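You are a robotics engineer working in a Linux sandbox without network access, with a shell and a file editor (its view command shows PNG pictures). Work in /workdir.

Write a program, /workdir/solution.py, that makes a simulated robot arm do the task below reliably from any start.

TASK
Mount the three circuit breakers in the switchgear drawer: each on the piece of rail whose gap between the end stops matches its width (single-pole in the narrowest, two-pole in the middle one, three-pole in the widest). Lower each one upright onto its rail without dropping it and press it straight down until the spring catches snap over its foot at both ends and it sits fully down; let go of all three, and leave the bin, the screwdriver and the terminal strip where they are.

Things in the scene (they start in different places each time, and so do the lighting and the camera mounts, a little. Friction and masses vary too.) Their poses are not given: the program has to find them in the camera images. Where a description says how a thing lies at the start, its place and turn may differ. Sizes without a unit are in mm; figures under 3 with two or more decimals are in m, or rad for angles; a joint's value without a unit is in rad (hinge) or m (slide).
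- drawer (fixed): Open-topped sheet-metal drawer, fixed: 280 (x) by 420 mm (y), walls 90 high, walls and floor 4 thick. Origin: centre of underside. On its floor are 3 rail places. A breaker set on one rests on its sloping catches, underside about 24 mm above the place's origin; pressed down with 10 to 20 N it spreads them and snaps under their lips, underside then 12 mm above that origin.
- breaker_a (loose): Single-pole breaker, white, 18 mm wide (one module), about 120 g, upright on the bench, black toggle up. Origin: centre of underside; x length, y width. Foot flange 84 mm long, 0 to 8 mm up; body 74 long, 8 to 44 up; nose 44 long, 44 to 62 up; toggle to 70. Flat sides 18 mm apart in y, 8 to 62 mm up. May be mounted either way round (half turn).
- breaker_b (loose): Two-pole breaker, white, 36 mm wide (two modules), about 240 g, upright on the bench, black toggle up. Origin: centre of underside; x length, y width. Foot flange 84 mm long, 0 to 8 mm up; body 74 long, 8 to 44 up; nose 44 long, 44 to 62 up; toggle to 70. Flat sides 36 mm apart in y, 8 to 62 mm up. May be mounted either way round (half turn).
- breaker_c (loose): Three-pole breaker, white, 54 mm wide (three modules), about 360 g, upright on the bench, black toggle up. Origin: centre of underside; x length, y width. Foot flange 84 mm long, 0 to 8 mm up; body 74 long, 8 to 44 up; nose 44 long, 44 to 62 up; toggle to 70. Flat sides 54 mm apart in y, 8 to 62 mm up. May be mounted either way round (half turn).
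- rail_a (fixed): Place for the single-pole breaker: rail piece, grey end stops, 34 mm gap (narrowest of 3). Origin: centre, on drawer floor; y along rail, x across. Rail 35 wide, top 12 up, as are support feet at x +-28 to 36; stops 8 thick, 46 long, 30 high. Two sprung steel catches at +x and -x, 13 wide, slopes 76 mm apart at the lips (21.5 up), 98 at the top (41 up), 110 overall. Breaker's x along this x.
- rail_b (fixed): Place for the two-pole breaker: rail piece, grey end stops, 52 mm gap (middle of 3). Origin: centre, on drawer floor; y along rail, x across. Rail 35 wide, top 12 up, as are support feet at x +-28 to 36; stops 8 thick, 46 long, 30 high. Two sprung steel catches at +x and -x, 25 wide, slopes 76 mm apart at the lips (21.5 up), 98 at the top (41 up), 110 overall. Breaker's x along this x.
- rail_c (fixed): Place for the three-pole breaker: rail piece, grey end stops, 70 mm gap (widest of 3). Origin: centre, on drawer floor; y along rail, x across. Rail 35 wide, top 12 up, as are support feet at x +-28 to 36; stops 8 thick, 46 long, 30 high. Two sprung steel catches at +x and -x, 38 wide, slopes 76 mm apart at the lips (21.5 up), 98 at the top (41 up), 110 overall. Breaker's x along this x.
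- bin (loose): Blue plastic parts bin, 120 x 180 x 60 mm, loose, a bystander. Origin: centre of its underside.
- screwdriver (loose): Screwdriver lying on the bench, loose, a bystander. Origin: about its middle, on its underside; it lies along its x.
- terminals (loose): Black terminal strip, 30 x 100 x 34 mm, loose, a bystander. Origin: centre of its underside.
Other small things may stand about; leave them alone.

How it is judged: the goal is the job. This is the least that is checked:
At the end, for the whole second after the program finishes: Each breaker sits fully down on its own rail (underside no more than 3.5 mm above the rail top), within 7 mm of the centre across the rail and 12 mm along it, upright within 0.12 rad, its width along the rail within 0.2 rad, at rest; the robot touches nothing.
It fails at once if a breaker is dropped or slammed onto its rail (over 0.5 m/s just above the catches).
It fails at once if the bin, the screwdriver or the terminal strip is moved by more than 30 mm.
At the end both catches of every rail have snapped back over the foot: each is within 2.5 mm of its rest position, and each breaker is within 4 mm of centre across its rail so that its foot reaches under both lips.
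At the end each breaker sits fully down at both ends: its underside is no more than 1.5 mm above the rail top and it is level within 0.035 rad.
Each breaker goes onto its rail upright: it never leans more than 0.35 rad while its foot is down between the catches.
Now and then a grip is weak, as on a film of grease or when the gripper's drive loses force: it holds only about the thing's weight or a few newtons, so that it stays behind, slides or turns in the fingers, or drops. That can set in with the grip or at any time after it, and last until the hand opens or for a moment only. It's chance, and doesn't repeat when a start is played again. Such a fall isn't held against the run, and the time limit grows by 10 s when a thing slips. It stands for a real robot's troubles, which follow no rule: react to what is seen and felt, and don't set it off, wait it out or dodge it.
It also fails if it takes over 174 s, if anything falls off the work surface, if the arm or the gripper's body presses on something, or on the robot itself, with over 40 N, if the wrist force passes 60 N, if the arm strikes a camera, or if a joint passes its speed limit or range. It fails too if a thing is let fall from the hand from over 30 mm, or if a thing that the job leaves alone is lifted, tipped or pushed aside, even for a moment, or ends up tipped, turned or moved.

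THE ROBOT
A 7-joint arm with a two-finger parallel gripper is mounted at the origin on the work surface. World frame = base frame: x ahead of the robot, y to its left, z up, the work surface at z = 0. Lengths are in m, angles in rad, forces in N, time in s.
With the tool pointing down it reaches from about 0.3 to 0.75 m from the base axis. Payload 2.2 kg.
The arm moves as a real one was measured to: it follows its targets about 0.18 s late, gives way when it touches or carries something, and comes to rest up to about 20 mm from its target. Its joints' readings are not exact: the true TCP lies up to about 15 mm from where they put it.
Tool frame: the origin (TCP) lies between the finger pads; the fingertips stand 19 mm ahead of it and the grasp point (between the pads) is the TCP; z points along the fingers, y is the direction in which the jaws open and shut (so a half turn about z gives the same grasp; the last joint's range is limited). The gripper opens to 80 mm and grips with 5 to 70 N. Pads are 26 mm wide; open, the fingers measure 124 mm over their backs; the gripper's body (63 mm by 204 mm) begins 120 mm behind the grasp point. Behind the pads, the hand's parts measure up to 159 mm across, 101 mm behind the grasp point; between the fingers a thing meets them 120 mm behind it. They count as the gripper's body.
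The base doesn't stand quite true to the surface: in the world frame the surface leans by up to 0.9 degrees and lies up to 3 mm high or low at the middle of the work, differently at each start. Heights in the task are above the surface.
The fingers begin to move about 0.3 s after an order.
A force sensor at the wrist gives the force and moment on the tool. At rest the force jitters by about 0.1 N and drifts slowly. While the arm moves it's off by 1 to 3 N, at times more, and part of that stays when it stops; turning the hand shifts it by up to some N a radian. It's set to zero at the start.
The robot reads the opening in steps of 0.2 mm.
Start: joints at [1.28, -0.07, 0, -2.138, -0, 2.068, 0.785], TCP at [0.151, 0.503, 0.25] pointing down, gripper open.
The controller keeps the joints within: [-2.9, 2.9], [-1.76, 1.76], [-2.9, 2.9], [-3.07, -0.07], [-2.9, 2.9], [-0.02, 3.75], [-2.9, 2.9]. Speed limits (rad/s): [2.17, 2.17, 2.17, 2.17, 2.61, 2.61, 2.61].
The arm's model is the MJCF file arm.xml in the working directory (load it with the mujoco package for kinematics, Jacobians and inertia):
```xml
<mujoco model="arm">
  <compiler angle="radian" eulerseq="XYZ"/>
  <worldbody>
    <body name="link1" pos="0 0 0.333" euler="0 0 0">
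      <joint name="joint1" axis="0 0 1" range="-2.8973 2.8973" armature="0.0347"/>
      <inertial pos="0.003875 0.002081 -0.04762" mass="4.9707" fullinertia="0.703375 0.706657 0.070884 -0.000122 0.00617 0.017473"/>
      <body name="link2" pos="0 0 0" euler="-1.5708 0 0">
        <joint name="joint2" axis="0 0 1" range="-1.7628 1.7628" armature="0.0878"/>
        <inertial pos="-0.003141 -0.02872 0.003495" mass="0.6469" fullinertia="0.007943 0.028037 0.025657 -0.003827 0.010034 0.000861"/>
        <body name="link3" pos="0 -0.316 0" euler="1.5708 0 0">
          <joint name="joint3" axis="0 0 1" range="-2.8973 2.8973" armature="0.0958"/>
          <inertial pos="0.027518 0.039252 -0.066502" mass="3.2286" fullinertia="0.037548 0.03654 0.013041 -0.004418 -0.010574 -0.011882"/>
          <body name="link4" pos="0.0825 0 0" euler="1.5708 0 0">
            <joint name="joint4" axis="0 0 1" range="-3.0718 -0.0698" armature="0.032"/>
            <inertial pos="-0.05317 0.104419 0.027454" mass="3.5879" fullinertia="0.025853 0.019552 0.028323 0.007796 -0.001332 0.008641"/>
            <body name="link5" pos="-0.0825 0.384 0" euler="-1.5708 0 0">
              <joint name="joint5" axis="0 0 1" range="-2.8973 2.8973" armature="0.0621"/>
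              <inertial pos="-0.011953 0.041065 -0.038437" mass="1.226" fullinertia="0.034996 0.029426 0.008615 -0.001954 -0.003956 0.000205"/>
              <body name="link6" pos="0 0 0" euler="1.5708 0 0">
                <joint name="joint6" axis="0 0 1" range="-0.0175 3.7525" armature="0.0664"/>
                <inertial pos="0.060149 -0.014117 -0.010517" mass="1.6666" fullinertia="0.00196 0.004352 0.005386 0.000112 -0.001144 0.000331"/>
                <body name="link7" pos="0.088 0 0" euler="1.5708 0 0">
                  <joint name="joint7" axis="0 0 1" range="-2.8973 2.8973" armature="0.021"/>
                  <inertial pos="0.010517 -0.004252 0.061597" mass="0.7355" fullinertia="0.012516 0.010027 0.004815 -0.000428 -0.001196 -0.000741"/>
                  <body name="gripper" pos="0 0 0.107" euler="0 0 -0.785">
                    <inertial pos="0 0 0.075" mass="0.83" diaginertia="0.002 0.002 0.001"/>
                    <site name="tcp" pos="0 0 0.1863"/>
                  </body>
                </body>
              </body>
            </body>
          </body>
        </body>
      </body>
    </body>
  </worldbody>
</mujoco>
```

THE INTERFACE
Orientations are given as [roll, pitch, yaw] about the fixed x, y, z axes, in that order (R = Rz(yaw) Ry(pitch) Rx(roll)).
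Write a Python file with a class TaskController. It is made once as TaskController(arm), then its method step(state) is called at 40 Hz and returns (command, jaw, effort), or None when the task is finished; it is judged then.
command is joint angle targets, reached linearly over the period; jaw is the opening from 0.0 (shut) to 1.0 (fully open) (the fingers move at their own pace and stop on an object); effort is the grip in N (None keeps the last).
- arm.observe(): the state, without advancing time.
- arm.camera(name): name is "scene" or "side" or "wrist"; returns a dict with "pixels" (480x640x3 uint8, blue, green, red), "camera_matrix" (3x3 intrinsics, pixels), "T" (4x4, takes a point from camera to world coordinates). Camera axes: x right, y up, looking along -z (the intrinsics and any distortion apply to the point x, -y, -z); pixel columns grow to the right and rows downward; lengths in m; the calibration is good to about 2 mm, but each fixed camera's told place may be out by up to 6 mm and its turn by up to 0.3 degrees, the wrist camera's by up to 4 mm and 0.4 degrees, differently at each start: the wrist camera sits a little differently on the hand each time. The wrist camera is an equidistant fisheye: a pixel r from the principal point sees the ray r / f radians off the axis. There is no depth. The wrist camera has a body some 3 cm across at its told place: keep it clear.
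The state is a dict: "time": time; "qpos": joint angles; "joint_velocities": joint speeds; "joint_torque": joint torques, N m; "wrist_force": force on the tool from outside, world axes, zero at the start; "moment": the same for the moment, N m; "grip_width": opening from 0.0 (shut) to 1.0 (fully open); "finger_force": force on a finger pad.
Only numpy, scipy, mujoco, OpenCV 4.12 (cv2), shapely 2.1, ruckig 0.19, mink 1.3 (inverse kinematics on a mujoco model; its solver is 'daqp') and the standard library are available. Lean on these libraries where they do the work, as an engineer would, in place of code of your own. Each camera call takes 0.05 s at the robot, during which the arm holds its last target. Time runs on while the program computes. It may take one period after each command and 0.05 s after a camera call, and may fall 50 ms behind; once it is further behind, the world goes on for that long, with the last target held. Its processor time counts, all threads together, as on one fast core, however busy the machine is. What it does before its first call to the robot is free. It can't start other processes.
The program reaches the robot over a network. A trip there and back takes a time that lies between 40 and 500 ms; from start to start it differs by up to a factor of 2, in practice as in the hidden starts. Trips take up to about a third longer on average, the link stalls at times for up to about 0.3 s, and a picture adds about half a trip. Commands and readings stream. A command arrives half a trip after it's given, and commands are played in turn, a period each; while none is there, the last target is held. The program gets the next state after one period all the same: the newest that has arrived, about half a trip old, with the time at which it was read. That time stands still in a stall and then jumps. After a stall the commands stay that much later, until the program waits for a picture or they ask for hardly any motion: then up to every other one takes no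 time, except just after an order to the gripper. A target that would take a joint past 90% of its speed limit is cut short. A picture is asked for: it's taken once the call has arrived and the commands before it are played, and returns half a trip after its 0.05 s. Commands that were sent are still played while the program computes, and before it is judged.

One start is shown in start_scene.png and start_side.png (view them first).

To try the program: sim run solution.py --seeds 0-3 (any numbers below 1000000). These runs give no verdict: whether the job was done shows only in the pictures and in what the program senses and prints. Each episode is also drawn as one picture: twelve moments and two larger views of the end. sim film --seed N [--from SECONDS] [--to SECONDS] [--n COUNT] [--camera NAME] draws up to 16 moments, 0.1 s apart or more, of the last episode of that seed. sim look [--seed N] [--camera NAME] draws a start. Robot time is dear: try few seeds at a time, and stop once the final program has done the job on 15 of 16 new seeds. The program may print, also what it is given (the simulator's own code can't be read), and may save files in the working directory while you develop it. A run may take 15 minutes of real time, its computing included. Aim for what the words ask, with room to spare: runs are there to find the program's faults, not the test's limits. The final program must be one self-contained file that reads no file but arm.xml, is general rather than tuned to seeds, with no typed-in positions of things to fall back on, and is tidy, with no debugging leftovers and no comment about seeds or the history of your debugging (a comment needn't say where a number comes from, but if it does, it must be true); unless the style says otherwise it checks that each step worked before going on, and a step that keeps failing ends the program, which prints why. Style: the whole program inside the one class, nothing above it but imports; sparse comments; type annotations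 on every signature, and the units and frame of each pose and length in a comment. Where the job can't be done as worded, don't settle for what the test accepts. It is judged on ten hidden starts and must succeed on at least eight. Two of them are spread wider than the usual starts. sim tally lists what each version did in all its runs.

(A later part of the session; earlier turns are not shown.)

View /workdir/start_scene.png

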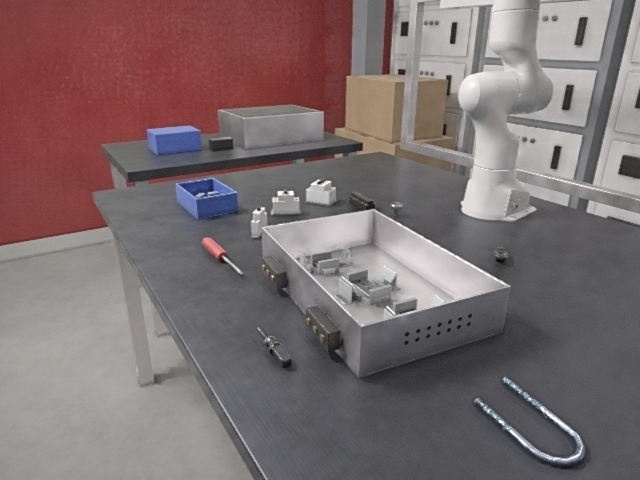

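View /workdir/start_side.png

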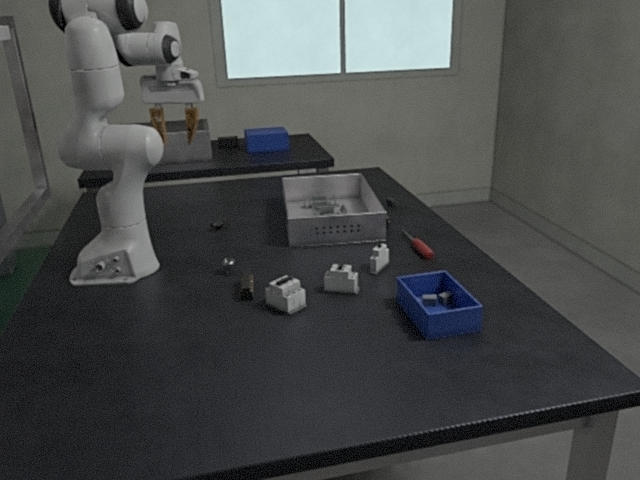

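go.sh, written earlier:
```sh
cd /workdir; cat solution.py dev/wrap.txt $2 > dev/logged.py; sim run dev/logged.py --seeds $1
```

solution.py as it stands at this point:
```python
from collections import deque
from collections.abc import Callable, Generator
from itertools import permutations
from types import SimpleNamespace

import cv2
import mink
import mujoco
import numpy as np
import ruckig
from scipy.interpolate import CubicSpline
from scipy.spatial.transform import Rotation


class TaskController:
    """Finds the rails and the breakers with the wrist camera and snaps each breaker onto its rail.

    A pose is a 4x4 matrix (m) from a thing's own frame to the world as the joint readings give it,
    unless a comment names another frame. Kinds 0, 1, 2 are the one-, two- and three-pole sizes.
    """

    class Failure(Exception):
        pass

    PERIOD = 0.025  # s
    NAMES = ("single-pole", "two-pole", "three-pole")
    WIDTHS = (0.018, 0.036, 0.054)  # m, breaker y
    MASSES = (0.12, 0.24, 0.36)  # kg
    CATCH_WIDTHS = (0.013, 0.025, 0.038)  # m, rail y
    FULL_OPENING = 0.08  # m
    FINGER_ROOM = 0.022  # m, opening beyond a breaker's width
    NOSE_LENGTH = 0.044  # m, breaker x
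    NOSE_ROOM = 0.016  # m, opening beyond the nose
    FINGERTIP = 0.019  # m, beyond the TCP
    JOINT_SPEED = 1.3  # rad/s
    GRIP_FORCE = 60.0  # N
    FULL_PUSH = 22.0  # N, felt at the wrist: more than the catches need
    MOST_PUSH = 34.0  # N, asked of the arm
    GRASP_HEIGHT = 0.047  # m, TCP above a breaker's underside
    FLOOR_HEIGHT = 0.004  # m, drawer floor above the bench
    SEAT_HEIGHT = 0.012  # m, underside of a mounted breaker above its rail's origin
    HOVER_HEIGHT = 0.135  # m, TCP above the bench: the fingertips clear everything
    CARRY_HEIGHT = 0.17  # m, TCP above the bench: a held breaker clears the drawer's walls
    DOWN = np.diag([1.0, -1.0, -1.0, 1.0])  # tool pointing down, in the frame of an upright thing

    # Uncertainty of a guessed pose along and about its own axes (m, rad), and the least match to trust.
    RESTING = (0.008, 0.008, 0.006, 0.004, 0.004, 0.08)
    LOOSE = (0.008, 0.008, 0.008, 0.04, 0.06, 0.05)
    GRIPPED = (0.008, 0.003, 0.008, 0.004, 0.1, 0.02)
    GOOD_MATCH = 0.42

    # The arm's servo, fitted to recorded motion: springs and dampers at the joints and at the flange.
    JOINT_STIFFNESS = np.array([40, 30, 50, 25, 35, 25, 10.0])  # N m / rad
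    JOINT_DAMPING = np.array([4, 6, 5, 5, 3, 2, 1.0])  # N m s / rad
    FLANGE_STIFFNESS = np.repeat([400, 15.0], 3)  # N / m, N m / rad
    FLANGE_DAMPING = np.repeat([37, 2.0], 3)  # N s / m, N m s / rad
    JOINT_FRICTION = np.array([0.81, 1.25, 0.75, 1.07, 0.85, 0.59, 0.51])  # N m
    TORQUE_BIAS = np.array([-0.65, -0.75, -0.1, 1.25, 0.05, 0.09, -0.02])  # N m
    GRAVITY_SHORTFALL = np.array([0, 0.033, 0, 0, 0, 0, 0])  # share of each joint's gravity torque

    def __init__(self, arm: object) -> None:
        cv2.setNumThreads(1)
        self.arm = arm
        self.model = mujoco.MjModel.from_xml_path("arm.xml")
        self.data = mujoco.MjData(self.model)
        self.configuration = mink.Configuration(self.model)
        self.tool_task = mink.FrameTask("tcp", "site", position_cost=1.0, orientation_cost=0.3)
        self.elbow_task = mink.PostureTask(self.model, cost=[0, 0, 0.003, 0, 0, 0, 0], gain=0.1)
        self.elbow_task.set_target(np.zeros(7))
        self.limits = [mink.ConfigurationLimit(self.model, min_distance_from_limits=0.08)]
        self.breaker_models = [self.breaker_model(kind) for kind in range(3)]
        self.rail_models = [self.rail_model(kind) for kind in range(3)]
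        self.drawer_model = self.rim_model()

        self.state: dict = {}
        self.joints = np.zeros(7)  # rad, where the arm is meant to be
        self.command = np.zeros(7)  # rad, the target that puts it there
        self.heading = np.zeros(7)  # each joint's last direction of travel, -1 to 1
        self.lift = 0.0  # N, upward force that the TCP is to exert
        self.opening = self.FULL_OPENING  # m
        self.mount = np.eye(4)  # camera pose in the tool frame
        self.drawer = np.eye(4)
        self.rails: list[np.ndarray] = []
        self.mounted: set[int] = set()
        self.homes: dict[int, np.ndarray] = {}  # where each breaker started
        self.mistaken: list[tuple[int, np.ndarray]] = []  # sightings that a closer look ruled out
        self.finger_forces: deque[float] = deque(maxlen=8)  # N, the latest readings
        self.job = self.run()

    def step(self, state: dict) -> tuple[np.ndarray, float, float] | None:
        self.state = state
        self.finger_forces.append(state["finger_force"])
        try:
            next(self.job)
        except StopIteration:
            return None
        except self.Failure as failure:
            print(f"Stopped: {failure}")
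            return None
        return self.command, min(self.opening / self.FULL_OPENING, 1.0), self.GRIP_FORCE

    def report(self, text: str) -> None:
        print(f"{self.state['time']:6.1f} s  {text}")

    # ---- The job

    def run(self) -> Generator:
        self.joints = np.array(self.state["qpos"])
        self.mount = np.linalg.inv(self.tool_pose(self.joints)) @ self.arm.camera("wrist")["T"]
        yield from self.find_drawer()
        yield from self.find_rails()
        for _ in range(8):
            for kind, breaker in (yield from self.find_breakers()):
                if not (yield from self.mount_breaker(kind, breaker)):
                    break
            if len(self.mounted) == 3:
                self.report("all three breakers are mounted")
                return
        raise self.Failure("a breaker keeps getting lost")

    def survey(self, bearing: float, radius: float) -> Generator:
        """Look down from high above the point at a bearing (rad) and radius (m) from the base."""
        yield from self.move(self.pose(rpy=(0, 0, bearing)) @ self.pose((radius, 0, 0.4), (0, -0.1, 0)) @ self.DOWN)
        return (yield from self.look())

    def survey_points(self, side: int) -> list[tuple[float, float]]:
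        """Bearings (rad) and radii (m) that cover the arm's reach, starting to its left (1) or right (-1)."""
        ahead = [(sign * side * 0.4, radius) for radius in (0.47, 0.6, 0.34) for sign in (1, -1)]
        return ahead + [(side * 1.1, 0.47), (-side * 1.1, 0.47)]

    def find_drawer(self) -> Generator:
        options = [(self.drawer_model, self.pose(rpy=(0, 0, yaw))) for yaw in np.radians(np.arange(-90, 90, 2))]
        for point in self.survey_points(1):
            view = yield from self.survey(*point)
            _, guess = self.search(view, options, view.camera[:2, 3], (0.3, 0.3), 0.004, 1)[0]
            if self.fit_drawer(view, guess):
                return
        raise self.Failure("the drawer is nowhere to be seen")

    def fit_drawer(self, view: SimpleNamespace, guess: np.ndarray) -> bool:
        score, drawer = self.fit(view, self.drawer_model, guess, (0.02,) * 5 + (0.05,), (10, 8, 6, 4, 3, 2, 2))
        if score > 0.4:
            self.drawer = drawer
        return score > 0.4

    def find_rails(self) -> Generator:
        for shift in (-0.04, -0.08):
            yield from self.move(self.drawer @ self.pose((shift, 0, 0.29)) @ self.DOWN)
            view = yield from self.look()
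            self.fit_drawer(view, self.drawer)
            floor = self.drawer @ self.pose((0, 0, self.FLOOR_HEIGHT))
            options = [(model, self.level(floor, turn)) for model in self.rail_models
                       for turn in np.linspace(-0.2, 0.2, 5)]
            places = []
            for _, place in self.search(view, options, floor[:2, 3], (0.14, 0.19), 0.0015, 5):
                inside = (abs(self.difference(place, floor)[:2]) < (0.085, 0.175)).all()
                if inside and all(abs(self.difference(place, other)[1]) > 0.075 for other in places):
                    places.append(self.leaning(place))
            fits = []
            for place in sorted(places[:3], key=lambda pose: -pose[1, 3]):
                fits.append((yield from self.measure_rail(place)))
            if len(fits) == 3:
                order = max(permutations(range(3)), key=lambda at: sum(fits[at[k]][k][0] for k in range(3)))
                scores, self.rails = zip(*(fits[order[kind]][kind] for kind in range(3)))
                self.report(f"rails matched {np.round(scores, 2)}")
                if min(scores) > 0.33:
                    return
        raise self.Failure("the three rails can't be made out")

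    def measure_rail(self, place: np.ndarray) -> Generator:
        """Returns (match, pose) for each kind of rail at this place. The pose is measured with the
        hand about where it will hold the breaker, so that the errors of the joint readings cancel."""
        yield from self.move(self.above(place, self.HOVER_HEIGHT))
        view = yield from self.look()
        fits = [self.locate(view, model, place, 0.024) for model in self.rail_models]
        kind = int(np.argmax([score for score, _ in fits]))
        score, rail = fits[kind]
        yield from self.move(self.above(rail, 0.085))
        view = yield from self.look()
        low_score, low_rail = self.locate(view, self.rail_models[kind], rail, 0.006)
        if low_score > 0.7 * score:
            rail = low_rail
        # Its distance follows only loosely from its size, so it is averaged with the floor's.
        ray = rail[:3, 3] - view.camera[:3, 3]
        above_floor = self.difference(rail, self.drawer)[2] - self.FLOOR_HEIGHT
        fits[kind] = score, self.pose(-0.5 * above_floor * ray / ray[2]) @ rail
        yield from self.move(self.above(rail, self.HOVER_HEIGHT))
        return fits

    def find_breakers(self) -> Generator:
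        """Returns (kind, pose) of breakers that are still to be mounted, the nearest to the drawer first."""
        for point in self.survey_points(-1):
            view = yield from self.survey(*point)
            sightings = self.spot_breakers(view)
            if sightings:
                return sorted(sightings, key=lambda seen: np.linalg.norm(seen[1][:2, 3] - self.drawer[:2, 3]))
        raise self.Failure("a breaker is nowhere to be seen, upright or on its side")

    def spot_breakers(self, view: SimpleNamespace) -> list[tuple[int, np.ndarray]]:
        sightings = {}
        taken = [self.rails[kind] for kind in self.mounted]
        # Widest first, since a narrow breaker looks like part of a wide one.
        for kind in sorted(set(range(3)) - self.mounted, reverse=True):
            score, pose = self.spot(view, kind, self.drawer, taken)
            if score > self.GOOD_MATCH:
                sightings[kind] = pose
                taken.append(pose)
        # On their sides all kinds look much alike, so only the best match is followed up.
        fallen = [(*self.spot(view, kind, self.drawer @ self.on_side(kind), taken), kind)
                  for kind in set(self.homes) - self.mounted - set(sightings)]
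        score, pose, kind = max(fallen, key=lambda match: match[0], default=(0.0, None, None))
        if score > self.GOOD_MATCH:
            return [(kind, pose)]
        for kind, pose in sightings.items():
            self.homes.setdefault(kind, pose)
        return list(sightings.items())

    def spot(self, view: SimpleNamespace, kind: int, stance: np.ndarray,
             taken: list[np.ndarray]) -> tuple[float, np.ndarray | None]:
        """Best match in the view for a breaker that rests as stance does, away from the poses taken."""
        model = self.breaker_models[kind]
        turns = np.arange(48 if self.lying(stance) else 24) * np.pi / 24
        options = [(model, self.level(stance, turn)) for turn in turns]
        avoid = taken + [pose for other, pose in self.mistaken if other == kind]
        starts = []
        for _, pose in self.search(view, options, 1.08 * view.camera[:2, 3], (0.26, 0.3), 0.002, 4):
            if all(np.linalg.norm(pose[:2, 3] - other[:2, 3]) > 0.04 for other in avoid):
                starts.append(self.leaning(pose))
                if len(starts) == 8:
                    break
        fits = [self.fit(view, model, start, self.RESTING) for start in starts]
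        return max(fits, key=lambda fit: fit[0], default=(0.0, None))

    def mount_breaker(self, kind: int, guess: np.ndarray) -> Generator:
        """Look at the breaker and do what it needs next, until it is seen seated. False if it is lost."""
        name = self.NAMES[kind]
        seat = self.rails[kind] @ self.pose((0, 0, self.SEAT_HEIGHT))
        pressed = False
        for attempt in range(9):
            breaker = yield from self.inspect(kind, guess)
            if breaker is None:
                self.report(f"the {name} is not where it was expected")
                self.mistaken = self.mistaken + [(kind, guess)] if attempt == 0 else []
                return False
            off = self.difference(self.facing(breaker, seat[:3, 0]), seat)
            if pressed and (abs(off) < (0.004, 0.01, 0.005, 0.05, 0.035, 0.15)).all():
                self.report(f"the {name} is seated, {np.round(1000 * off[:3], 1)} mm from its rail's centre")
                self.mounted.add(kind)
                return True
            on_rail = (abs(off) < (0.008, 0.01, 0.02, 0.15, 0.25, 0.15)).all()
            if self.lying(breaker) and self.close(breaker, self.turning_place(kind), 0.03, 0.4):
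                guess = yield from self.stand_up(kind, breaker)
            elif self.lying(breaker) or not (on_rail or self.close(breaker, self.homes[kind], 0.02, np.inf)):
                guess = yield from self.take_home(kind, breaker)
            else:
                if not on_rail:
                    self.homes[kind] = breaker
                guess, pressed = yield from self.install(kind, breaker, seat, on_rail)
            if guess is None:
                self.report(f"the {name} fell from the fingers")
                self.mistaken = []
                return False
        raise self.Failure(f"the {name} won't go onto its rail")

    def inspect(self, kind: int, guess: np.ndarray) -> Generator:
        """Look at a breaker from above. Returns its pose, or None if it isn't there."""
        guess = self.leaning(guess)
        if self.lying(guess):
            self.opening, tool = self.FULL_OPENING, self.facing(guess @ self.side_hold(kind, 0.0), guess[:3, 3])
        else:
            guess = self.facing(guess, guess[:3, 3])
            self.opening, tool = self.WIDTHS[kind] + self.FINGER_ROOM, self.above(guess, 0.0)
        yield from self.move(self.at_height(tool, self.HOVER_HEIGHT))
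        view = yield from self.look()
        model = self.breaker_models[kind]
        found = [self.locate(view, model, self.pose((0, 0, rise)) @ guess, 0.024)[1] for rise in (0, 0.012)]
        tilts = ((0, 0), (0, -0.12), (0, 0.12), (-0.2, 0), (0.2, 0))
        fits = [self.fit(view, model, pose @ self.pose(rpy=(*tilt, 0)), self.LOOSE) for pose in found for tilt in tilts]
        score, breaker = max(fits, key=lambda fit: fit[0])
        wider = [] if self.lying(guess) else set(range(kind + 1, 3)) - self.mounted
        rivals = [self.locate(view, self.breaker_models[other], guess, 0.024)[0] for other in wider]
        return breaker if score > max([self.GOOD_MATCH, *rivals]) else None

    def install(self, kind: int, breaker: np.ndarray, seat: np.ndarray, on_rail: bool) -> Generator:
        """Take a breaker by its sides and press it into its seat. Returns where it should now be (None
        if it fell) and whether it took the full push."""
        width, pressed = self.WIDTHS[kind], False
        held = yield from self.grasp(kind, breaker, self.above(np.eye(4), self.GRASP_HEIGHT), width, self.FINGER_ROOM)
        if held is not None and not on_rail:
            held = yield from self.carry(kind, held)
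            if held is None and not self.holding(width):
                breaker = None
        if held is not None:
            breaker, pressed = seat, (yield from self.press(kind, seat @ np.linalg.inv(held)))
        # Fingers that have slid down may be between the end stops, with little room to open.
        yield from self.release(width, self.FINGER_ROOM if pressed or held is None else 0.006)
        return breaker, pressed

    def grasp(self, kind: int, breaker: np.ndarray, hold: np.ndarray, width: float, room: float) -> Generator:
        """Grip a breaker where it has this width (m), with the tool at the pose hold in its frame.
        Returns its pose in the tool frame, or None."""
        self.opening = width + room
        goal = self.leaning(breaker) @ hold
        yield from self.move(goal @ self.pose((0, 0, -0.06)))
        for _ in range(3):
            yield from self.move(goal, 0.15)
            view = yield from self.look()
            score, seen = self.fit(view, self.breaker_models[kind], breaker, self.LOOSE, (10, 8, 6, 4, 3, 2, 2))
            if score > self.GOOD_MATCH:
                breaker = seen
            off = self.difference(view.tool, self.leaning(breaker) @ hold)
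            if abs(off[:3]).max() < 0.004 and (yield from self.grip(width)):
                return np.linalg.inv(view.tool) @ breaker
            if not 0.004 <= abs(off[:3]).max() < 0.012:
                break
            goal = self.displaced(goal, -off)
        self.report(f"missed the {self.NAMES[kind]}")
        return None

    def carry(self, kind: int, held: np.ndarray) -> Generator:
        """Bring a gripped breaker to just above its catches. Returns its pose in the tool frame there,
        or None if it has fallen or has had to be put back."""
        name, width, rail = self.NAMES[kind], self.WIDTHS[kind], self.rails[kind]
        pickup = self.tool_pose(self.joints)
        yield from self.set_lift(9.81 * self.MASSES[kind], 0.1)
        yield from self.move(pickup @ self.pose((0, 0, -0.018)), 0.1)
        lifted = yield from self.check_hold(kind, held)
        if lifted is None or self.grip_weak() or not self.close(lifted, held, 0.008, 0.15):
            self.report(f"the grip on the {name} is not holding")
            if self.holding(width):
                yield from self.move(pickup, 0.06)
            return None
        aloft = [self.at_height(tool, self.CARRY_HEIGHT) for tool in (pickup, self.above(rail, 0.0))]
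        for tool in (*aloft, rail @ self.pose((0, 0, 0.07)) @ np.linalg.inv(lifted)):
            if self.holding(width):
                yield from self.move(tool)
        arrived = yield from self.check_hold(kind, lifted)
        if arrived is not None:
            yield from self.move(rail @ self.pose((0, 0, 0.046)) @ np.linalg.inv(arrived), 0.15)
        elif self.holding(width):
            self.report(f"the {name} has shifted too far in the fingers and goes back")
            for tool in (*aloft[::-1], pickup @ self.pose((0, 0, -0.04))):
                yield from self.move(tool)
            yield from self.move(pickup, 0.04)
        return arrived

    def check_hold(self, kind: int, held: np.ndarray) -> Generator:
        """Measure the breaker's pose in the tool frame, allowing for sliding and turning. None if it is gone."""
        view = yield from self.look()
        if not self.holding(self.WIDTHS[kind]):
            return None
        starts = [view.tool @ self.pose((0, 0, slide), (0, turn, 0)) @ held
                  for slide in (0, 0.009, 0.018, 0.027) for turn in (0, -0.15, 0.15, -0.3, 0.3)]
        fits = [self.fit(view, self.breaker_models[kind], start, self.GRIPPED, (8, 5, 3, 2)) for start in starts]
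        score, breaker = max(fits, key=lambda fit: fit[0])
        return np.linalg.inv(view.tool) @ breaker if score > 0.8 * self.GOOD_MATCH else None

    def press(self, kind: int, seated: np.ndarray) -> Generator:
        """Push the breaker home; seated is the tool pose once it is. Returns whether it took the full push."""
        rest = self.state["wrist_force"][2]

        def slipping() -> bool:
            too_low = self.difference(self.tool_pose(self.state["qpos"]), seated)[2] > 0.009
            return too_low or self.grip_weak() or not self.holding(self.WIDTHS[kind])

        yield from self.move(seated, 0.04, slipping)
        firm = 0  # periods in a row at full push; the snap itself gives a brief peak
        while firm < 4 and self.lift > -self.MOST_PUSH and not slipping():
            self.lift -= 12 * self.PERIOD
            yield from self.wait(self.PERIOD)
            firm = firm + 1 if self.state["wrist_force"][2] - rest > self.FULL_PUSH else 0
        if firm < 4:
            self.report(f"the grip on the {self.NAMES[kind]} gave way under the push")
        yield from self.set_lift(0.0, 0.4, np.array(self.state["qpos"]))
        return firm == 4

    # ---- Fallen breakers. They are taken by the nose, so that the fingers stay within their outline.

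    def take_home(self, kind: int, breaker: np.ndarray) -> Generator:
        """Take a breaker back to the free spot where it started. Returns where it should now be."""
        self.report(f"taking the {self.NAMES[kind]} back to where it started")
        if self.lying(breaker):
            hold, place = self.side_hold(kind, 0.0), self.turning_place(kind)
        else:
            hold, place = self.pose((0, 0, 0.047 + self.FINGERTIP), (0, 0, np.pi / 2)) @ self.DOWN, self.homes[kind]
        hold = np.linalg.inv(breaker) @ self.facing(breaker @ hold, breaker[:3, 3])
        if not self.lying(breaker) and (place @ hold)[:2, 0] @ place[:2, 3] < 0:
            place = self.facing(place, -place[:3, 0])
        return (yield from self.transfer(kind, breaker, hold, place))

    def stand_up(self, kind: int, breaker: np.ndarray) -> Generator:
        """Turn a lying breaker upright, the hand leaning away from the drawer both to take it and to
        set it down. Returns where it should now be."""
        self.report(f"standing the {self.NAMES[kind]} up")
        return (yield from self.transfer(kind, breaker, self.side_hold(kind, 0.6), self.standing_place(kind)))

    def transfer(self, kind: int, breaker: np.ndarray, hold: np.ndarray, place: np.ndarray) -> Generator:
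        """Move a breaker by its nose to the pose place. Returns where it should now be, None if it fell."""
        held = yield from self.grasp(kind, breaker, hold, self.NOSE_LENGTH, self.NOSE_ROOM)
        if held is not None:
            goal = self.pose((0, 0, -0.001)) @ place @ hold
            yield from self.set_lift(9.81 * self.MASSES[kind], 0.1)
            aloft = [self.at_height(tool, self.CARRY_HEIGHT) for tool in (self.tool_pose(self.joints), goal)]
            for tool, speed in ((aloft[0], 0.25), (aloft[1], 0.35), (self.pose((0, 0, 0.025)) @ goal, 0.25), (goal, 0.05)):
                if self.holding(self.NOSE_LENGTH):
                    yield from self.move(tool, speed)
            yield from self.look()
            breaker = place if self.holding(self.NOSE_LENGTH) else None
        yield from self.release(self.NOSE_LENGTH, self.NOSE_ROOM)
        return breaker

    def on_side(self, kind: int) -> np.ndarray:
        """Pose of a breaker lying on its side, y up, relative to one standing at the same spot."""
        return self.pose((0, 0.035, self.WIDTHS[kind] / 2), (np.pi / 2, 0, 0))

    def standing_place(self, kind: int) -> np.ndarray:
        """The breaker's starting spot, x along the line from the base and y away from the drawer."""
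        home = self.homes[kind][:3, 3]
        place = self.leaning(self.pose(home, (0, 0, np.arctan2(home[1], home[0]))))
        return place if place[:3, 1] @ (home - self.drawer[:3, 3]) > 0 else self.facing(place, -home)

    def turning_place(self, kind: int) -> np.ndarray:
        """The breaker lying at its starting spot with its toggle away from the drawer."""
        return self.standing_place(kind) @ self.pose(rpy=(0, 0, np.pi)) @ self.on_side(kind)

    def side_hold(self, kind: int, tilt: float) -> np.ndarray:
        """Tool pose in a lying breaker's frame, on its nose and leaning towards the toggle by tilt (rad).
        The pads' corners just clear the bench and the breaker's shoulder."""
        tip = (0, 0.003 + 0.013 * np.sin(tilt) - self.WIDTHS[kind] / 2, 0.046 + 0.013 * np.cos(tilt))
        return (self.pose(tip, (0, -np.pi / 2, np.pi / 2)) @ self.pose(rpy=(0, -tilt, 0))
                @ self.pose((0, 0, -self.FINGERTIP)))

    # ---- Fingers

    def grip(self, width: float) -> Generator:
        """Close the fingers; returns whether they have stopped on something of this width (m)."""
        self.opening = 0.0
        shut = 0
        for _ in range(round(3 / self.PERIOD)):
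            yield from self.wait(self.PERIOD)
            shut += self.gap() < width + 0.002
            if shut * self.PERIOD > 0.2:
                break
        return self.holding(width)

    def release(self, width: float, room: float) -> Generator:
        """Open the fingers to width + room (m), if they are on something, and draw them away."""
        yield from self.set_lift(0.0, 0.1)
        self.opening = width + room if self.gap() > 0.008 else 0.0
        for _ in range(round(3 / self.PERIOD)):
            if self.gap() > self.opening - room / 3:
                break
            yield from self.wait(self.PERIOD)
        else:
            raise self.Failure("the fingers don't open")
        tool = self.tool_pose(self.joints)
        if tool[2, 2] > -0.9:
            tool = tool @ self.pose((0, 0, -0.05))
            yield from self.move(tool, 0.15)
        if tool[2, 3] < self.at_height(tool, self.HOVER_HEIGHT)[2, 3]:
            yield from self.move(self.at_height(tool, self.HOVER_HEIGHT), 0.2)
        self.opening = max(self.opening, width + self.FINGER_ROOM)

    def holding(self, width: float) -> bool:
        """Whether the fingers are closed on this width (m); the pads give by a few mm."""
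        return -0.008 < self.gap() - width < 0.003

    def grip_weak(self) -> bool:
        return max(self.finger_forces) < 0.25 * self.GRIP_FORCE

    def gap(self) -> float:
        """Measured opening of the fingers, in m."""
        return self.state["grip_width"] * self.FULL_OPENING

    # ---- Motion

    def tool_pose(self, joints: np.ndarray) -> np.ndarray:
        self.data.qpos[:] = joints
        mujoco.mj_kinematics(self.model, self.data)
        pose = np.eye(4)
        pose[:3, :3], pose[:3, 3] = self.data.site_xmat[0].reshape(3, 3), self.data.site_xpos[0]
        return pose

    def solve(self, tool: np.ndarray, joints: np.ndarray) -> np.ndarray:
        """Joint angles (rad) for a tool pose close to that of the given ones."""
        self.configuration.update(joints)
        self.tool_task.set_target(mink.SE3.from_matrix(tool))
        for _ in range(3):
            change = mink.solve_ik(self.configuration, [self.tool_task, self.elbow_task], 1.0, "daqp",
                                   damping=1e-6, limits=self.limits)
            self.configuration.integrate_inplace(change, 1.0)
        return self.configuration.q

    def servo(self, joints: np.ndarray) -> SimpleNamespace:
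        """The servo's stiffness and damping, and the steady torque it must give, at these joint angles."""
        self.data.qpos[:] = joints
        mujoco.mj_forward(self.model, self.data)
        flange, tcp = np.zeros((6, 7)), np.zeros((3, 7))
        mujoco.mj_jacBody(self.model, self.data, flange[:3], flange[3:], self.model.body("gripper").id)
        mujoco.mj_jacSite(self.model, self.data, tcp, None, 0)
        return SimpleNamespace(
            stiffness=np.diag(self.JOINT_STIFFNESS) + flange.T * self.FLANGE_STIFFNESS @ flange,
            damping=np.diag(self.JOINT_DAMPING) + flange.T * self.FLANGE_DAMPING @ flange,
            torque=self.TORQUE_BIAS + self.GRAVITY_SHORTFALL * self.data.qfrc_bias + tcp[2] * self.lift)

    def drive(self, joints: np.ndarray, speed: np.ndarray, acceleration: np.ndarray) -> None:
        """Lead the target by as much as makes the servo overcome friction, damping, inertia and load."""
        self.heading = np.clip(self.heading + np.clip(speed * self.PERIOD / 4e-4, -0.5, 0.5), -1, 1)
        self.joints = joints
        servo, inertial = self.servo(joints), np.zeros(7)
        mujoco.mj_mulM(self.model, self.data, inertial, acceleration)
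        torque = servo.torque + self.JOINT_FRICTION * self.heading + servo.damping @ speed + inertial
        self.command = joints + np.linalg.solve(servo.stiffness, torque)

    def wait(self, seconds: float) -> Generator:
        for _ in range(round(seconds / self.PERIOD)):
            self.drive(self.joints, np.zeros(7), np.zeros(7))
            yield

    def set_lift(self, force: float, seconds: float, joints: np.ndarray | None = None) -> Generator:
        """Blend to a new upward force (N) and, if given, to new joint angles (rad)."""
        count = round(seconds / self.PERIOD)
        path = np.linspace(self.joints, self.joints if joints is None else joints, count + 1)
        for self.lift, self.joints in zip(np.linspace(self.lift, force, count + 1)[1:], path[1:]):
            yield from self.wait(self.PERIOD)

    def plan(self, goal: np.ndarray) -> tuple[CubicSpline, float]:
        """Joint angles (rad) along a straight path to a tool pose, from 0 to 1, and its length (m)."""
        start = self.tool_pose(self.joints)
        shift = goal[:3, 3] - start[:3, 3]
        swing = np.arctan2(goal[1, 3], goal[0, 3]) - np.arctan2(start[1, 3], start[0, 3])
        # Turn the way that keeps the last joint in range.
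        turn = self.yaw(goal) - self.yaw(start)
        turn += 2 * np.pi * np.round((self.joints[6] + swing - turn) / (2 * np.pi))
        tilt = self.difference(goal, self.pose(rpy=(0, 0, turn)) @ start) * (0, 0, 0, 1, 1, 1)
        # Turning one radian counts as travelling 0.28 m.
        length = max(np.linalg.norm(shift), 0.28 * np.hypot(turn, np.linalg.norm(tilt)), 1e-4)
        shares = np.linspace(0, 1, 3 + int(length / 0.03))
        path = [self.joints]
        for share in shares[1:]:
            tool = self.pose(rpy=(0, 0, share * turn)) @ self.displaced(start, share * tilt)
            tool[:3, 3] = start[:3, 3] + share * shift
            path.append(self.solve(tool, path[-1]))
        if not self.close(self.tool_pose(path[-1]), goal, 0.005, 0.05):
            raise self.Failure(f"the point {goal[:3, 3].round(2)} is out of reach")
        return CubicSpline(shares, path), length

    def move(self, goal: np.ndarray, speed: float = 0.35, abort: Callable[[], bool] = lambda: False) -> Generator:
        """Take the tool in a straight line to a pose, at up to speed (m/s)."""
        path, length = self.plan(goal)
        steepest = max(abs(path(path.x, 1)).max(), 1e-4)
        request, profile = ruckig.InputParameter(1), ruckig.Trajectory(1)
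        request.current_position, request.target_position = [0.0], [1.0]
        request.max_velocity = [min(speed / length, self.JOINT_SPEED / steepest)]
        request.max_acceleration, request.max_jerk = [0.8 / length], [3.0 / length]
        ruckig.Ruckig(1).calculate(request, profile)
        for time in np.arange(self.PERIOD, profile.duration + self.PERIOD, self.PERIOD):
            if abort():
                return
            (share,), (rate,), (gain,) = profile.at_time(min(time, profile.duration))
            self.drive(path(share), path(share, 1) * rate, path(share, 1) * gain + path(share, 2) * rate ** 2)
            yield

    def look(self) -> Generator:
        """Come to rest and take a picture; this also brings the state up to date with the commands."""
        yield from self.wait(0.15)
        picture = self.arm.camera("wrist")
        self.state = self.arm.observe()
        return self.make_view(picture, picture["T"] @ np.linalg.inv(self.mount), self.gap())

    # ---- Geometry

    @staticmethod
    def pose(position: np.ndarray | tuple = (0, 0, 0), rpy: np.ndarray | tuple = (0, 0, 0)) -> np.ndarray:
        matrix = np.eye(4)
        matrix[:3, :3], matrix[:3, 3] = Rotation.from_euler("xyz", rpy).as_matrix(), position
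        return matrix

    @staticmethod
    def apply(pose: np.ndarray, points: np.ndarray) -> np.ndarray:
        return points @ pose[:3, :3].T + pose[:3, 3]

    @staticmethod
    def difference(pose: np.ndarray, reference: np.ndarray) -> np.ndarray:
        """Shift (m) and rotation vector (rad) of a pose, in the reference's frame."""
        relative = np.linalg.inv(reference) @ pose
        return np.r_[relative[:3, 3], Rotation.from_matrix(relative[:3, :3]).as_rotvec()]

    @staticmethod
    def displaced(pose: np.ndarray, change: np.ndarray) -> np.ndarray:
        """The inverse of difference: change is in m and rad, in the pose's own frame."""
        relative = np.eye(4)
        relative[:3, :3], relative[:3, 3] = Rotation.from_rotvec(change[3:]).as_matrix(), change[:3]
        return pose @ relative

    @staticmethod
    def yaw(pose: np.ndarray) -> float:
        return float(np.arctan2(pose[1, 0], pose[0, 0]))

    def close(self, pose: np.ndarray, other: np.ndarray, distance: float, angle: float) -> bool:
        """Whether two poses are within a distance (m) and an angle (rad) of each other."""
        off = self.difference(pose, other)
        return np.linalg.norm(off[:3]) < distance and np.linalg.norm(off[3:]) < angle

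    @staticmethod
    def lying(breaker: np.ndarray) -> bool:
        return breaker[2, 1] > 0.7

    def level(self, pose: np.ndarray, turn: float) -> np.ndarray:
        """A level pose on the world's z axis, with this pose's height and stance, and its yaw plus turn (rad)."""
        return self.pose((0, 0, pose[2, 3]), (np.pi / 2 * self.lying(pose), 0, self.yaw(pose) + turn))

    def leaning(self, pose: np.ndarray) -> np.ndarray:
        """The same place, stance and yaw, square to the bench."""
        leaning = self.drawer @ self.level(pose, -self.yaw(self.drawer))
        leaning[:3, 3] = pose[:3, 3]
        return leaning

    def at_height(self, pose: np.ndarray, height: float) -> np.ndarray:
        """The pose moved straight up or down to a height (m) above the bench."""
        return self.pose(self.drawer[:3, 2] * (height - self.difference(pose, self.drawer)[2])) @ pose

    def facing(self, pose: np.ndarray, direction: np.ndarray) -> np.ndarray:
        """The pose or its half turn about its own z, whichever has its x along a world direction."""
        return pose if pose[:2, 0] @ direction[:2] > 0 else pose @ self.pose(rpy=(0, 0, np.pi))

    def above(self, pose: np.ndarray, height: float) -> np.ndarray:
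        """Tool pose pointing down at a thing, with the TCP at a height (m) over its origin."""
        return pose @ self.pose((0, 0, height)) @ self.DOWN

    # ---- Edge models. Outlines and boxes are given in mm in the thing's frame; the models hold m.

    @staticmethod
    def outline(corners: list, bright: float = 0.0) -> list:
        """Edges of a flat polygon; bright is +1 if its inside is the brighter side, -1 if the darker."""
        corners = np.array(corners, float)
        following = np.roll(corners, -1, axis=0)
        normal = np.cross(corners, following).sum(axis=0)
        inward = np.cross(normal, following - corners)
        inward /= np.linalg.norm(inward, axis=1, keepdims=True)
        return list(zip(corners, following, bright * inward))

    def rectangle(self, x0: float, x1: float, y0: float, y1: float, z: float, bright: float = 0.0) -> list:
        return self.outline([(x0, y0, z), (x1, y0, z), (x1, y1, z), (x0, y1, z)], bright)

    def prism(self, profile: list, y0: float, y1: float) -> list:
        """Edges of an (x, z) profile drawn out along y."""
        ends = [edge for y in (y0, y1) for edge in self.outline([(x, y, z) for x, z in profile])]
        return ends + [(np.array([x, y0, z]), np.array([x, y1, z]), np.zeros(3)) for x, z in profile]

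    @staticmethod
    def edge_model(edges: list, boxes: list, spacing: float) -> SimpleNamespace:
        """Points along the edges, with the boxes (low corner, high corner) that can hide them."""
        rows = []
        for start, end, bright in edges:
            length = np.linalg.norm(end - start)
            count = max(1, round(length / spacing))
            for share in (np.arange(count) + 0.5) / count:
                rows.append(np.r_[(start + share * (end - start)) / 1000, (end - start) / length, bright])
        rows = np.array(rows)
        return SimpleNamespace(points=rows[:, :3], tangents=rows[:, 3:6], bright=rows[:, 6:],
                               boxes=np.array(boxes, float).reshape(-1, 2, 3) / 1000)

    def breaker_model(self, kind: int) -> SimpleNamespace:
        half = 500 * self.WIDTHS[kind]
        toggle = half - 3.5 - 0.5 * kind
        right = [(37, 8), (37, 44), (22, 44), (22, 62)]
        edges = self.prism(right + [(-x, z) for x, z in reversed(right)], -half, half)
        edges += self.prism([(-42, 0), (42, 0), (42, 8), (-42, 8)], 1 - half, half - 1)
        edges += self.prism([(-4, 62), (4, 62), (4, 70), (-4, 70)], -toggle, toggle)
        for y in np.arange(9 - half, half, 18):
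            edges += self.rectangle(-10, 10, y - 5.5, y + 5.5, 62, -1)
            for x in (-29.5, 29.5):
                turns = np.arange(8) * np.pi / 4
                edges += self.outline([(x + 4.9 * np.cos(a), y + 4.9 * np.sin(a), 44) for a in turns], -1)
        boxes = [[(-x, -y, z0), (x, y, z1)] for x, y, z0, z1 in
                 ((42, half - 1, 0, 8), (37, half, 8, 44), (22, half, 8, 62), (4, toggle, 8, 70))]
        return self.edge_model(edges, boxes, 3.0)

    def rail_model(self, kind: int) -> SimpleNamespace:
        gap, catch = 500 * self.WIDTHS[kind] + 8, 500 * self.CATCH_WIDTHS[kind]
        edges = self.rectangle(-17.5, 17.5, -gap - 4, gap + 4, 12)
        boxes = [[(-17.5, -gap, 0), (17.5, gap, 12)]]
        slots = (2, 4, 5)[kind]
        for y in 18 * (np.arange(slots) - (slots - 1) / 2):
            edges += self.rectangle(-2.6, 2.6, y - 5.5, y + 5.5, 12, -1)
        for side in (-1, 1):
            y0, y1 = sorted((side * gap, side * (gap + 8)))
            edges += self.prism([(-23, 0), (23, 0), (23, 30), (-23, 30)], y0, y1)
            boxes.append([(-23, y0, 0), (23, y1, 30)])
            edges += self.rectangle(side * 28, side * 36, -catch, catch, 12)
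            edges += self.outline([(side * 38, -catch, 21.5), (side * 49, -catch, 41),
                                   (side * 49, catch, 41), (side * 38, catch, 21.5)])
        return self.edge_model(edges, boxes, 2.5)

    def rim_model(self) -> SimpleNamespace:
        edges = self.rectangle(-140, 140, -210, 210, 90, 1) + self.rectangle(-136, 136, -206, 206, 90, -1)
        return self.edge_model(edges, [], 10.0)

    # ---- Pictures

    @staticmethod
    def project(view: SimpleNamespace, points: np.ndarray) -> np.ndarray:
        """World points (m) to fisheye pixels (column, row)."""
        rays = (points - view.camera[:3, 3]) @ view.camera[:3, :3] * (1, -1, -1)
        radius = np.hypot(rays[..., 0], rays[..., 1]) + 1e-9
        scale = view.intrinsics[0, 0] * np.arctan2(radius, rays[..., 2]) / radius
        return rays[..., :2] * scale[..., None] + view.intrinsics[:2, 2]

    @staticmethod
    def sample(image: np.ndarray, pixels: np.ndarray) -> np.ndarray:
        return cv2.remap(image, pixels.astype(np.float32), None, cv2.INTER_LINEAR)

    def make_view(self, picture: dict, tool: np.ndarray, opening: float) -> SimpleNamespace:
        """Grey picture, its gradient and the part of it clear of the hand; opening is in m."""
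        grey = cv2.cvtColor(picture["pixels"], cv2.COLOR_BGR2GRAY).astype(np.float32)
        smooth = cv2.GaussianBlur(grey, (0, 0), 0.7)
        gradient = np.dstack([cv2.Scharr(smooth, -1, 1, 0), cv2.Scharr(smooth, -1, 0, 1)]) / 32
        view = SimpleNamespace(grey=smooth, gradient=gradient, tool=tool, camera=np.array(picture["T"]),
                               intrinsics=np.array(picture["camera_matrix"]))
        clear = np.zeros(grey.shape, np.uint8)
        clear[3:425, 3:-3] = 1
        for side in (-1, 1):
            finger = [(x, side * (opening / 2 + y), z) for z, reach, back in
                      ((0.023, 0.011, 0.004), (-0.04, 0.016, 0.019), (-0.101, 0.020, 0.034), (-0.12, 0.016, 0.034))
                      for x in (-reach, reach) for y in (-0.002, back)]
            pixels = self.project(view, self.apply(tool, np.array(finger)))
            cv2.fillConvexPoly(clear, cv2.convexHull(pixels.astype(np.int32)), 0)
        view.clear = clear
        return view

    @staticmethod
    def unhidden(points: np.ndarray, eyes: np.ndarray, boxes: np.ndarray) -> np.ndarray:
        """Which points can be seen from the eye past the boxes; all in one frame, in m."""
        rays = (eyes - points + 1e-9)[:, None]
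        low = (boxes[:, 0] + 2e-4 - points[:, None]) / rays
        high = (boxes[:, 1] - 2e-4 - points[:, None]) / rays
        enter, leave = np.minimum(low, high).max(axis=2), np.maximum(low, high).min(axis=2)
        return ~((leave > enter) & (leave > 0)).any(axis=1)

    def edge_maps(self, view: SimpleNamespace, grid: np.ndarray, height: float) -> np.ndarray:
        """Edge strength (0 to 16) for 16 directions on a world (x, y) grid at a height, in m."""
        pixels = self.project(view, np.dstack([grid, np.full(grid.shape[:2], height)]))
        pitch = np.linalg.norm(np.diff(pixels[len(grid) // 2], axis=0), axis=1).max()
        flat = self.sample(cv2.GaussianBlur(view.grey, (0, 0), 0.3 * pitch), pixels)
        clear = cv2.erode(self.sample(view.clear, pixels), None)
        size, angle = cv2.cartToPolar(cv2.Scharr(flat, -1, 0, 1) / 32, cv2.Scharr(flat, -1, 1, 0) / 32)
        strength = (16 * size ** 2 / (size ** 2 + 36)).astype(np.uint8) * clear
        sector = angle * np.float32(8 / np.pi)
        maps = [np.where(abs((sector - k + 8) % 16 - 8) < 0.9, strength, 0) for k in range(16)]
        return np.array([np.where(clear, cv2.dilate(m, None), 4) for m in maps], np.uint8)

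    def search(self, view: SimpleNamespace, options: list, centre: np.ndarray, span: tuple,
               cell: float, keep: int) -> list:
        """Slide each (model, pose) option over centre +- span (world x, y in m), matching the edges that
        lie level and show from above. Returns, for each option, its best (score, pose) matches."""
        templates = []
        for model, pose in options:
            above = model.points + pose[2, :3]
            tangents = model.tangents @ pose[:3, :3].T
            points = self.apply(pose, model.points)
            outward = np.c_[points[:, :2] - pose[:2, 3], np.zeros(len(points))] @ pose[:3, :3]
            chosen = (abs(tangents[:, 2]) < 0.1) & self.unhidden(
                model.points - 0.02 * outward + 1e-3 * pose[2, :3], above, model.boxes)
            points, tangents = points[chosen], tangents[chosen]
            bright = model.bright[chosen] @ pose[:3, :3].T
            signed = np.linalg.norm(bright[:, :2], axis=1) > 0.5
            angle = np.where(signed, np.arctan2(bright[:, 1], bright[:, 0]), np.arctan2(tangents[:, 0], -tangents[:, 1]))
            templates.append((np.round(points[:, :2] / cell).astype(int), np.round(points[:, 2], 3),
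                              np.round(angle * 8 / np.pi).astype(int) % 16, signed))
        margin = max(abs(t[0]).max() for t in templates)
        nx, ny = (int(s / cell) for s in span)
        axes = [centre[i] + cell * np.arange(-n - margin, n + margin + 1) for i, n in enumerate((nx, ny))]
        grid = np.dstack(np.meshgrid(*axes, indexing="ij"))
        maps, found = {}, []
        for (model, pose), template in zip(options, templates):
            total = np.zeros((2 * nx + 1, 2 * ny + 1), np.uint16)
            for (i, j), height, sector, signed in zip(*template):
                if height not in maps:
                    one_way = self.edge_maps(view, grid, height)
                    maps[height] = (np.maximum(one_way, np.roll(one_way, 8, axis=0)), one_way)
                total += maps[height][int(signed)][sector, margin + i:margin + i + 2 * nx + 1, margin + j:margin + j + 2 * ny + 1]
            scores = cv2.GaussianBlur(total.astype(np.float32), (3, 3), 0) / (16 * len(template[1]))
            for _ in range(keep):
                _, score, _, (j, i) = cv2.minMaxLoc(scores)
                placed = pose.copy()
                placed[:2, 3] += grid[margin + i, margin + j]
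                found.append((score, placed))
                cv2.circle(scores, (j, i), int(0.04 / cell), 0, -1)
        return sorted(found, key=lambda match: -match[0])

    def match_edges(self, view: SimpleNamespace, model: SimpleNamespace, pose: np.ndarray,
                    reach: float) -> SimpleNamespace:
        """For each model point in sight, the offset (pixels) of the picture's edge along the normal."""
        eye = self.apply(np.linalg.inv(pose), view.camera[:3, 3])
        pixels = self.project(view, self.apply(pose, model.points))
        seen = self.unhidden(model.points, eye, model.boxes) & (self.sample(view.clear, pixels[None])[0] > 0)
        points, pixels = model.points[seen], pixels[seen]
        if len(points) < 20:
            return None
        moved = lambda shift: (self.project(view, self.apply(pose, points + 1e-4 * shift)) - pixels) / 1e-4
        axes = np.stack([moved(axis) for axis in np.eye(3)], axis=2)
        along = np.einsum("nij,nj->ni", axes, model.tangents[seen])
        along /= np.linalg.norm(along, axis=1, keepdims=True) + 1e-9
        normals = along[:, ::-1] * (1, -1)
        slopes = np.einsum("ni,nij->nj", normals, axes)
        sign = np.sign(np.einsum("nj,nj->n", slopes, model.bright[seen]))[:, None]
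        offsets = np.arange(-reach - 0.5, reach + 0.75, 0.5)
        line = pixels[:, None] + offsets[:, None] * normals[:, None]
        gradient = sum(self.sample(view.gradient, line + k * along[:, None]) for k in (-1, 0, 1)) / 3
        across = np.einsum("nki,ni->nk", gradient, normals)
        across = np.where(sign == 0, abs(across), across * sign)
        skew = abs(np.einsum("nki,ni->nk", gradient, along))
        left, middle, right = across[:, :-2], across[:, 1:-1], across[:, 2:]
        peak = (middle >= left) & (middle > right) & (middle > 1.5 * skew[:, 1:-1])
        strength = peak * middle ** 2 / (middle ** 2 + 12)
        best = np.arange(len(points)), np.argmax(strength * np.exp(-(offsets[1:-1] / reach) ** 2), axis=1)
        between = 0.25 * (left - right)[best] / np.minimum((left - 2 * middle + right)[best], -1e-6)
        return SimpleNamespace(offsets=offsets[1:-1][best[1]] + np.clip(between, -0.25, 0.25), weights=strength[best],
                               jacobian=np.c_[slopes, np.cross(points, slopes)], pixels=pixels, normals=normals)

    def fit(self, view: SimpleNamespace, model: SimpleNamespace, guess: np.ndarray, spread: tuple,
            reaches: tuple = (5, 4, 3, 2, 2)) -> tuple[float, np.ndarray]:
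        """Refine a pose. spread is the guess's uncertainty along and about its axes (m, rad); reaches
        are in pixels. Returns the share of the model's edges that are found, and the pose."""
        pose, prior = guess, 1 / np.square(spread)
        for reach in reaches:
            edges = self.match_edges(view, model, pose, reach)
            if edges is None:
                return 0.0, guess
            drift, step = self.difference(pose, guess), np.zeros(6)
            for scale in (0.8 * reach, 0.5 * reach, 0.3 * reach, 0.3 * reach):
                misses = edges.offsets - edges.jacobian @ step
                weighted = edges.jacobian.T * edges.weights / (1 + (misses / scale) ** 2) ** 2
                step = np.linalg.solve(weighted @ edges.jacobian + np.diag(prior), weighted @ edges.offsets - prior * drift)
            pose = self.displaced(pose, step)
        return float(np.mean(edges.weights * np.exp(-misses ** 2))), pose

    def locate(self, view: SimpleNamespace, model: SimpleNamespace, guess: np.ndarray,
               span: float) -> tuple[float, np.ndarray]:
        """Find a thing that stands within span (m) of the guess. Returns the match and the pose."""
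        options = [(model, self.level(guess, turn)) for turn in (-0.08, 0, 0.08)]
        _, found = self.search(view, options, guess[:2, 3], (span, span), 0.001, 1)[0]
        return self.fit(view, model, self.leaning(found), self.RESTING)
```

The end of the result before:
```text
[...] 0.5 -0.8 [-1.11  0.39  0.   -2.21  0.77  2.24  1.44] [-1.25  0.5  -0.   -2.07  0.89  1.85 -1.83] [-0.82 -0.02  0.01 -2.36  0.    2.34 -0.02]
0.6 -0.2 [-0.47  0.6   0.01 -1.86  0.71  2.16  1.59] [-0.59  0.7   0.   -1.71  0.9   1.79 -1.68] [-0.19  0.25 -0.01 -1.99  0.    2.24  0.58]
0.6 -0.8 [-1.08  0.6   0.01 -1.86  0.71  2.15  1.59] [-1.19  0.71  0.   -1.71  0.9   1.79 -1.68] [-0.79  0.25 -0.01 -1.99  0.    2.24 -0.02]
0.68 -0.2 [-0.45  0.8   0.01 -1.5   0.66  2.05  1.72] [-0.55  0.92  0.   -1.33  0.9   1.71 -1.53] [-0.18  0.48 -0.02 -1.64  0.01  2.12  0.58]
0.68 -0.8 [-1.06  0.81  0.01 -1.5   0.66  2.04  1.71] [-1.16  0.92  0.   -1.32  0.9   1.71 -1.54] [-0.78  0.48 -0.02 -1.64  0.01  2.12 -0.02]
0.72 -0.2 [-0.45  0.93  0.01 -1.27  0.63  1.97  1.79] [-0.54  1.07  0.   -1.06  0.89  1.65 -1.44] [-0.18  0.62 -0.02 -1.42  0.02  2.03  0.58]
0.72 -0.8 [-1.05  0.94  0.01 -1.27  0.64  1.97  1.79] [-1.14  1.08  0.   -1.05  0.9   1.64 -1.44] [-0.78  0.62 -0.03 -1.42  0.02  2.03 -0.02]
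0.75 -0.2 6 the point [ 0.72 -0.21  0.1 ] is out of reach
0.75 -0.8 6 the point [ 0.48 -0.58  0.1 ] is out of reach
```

```bash
cd /workdir; python - <<'EOF'
s=open('solution.py').read()
def between(a,b,new):
    global s
    i=s.index(a); j=s.index(b,i); s=s[:i]+new+s[j:]
between("        for _ in range(8):\n            for kind, breaker","    def survey(",'''        while len(self.mounted) < 3:
            if not self.sightings:
                yield from self.find_breakers(set(range(3)) - self.mounted, fallen=False)
            kind = min(self.sightings, key=lambda k: np.linalg.norm(self.sightings[k][:2, 3] - self.drawer[:2, 3]))
            losses = 0
            while not (yield from self.mount_breaker(kind, self.sightings.pop(kind))):
                losses += 1
                if losses > 4:
                    raise self.Failure(f"the {self.NAMES[kind]} keeps getting lost")
                yield from self.find_breakers({kind}, fallen=True)
            self.mounted.add(kind)
        self.report("all three breakers are mounted")

''')
between("    def find_breakers","    def spot(",'''    def find_breakers(self, kinds: set[int], fallen: bool) -> Generator:
        """Survey until at least one of these kinds is sighted; a fallen one may lie on its side."""
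        for point in self.survey_points(-1):
            view = yield from self.survey(*point)
            # Widest first, since a narrow breaker looks like part of a wide one.
            for kind in sorted(kinds, reverse=True):
                score, pose = self.spot(view, kind, self.drawer)
                if fallen:
                    side_score, side_pose = self.spot(view, kind, self.drawer @ self.on_side(kind))
                    # The plain outline of its side is more often matched by chance.
                    if side_score - 0.06 > score:
                        score, pose = side_score - 0.06, side_pose
                if score > self.GOOD_MATCH:
                    self.sightings[kind] = pose
            if kinds & set(self.sightings):
                return
        raise self.Failure(f"the {self.NAMES[min(kinds)]} is nowhere to be seen")

''')
between("    def spot(","    def mount_breaker",'''    def spot(self, view: SimpleNamespace, kind: int, stance: np.ndarray) -> tuple[float, np.ndarray | None]:
        """Best match in the view for a breaker that rests as stance does, away from the known ones."""
        model = self.breaker_models[kind]
        turns = np.arange(48 if self.lying(stance) else 24) * np.pi / 24
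        options = [(model, self.level(stance, turn)) for turn in turns]
        known = [*self.sightings.values(), *(self.rails[other] for other in self.mounted),
                 *(pose for other, pose in self.mistaken if other == kind and self.lying(pose) == self.lying(stance))]
        fits = []
        for _, pose in self.search(view, options, 1.08 * view.camera[:2, 3], (0.26, 0.3), 0.002, 4):
            in_sight = self.sample(view.clear, self.project(view, self.apply(pose, model.points))[None]).mean()
            if in_sight > 0.8 and all(np.linalg.norm(pose[:2, 3] - other[:2, 3]) > 0.035 for other in known):
                fits.append(self.fit(view, model, self.leaning(pose), self.RESTING))
                if len(fits) == 10:
                    break
        return max(fits, key=lambda fit: fit[0], default=(0.0, None))

''')
s=s.replace("                self.mounted.add(kind)\n                return True","                return True")
s=s.replace('''            on_rail = (abs(off)''','''            if kind not in self.homes:
                self.homes[kind] = breaker @ np.linalg.inv(self.on_side(kind)) if self.lying(breaker) else breaker
            on_rail = (abs(off)''')
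s=s.replace('''                if not on_rail:
                    self.homes[kind] = breaker
''','')
s=s.replace("        self.homes: dict","        self.sightings: dict[int, np.ndarray] = {}  # breakers that wait their turn\n        self.homes: dict")
open('solution.py','w').write(s)
EOF
cat > dev/drop.txt <<'EOF'

_B2 = TaskController
class TaskController(_B2):
    _left=None; _done=()
    def mount_breaker(s,kind,g):
        if kind==SKIP: 
            s._skipped=g; s.rails=list(s.rails); s.rails[kind]=g
            return True
        return (yield from super().mount_breaker(kind,g))
    def check_hold(s,kind,held):
        r=yield from super().check_hold(kind,held)
        if kind not in s._done:
            s._done+=(kind,); rng=np.random.default_rng(int(abs(s.drawer[0,3])*1e6)+kind)
            s._left=int(rng.uniform(*WHEN)*40); s._k=kind; s.report(f'drop {kind} in {s._left/40}')
        return r
    def step(s,st):
        if s._left is not None:
            s._left-=1
            if s._left==0: s.opening=s.WIDTHS[s._k]+0.002
            if s._left==-14: s.opening=0; s._left=None
        return super().step(st)
EOF
(cat dev/drop.txt; echo "SKIP=2; WHEN=(0.6,1.9)") > dev/d1.txt; bash dev/go.sh 8-9 dev/d1.txt
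```

```text
seed 8: ran (86.46 s, 7.07 s of it while the program computed)
  peaks (forces smoothed over 0.04 s; joint_speed as a share of its limit): {'wrist_N': 4.79, 'joint_speed': 0.6}
  printed:
      16.9 s  [7] rails matched [0.46 0.46 0.45]
      26.8 s  [11] drop 1 in 0.725
      30.9 s  [12] the two-pole fell from the fingers
      36.3 s  [14] taking the two-pole back to where it started
      49.4 s  [18] standing the two-pole up
      59.3 s  [21] the two-pole fell from the fingers
    Stopped: the two-pole is nowhere to be seen
    saved 14
seed 9: stopped at 184.01 s: out of time (184.01 s, 6.82 s of it while the program computed)
  peaks (forces smoothed over 0.04 s; joint_speed as a share of its limit): {'wrist_N': 24.94, 'joint_speed': 0.49}
  printed:
      17.4 s  [7] rails matched [0.42 0.53 0.52]
      27.3 s  [11] drop 1 in 0.825
      27.3 s  [11] the grip on the two-pole is not holding
      46.5 s  [16] the two-pole is seated, [ 0.1 -1.3  0.5] mm from its rail's centre
      54.1 s  [19] drop 0 in 0.65
      57.6 s  [20] the single-pole fell from the fingers
      62.7 s  [22] taking the single-pole back to where it started
      75.7 s  [25] standing the single-pole up
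      81.9 s  [26] missed the single-pole
      89.1 s  [27] the single-pole is not where it was expected
      94.8 s  [29] taking the single-pole back to where it started
      98.3 s  [30] missed the single-pole
     101.1 s  [31] standing the single-pole up
     106.1 s  [33] missed the single-pole
     111.0 s  [34] taking the single-pole back to where it started
     114.5 s  [35] missed the single-pole
     117.6 s  [36] taking the single-pole back to where it started
     132.7 s  [40] standing the single-pole up
     138.9 s  [41] missed the single-pole
     146.1 s  [42] the single-pole is not where it was expected
     151.6 s  [44] standing the single-pole up
     156.5 s  [46] missed the single-pole
     161.4 s  [47] the single-pole is not where it was expected
     167.0 s  [49] taking the single-pole back to where it started
     170.5 s  [50] missed the single-pole
     173.2 s  [51] taking the single-pole back to where it started
seed 8 drawn, picture: /workdir/pics/film_15_8.png
seed 9 drawn, picture: /workdir/pics/film_15_9.png
2 run
```

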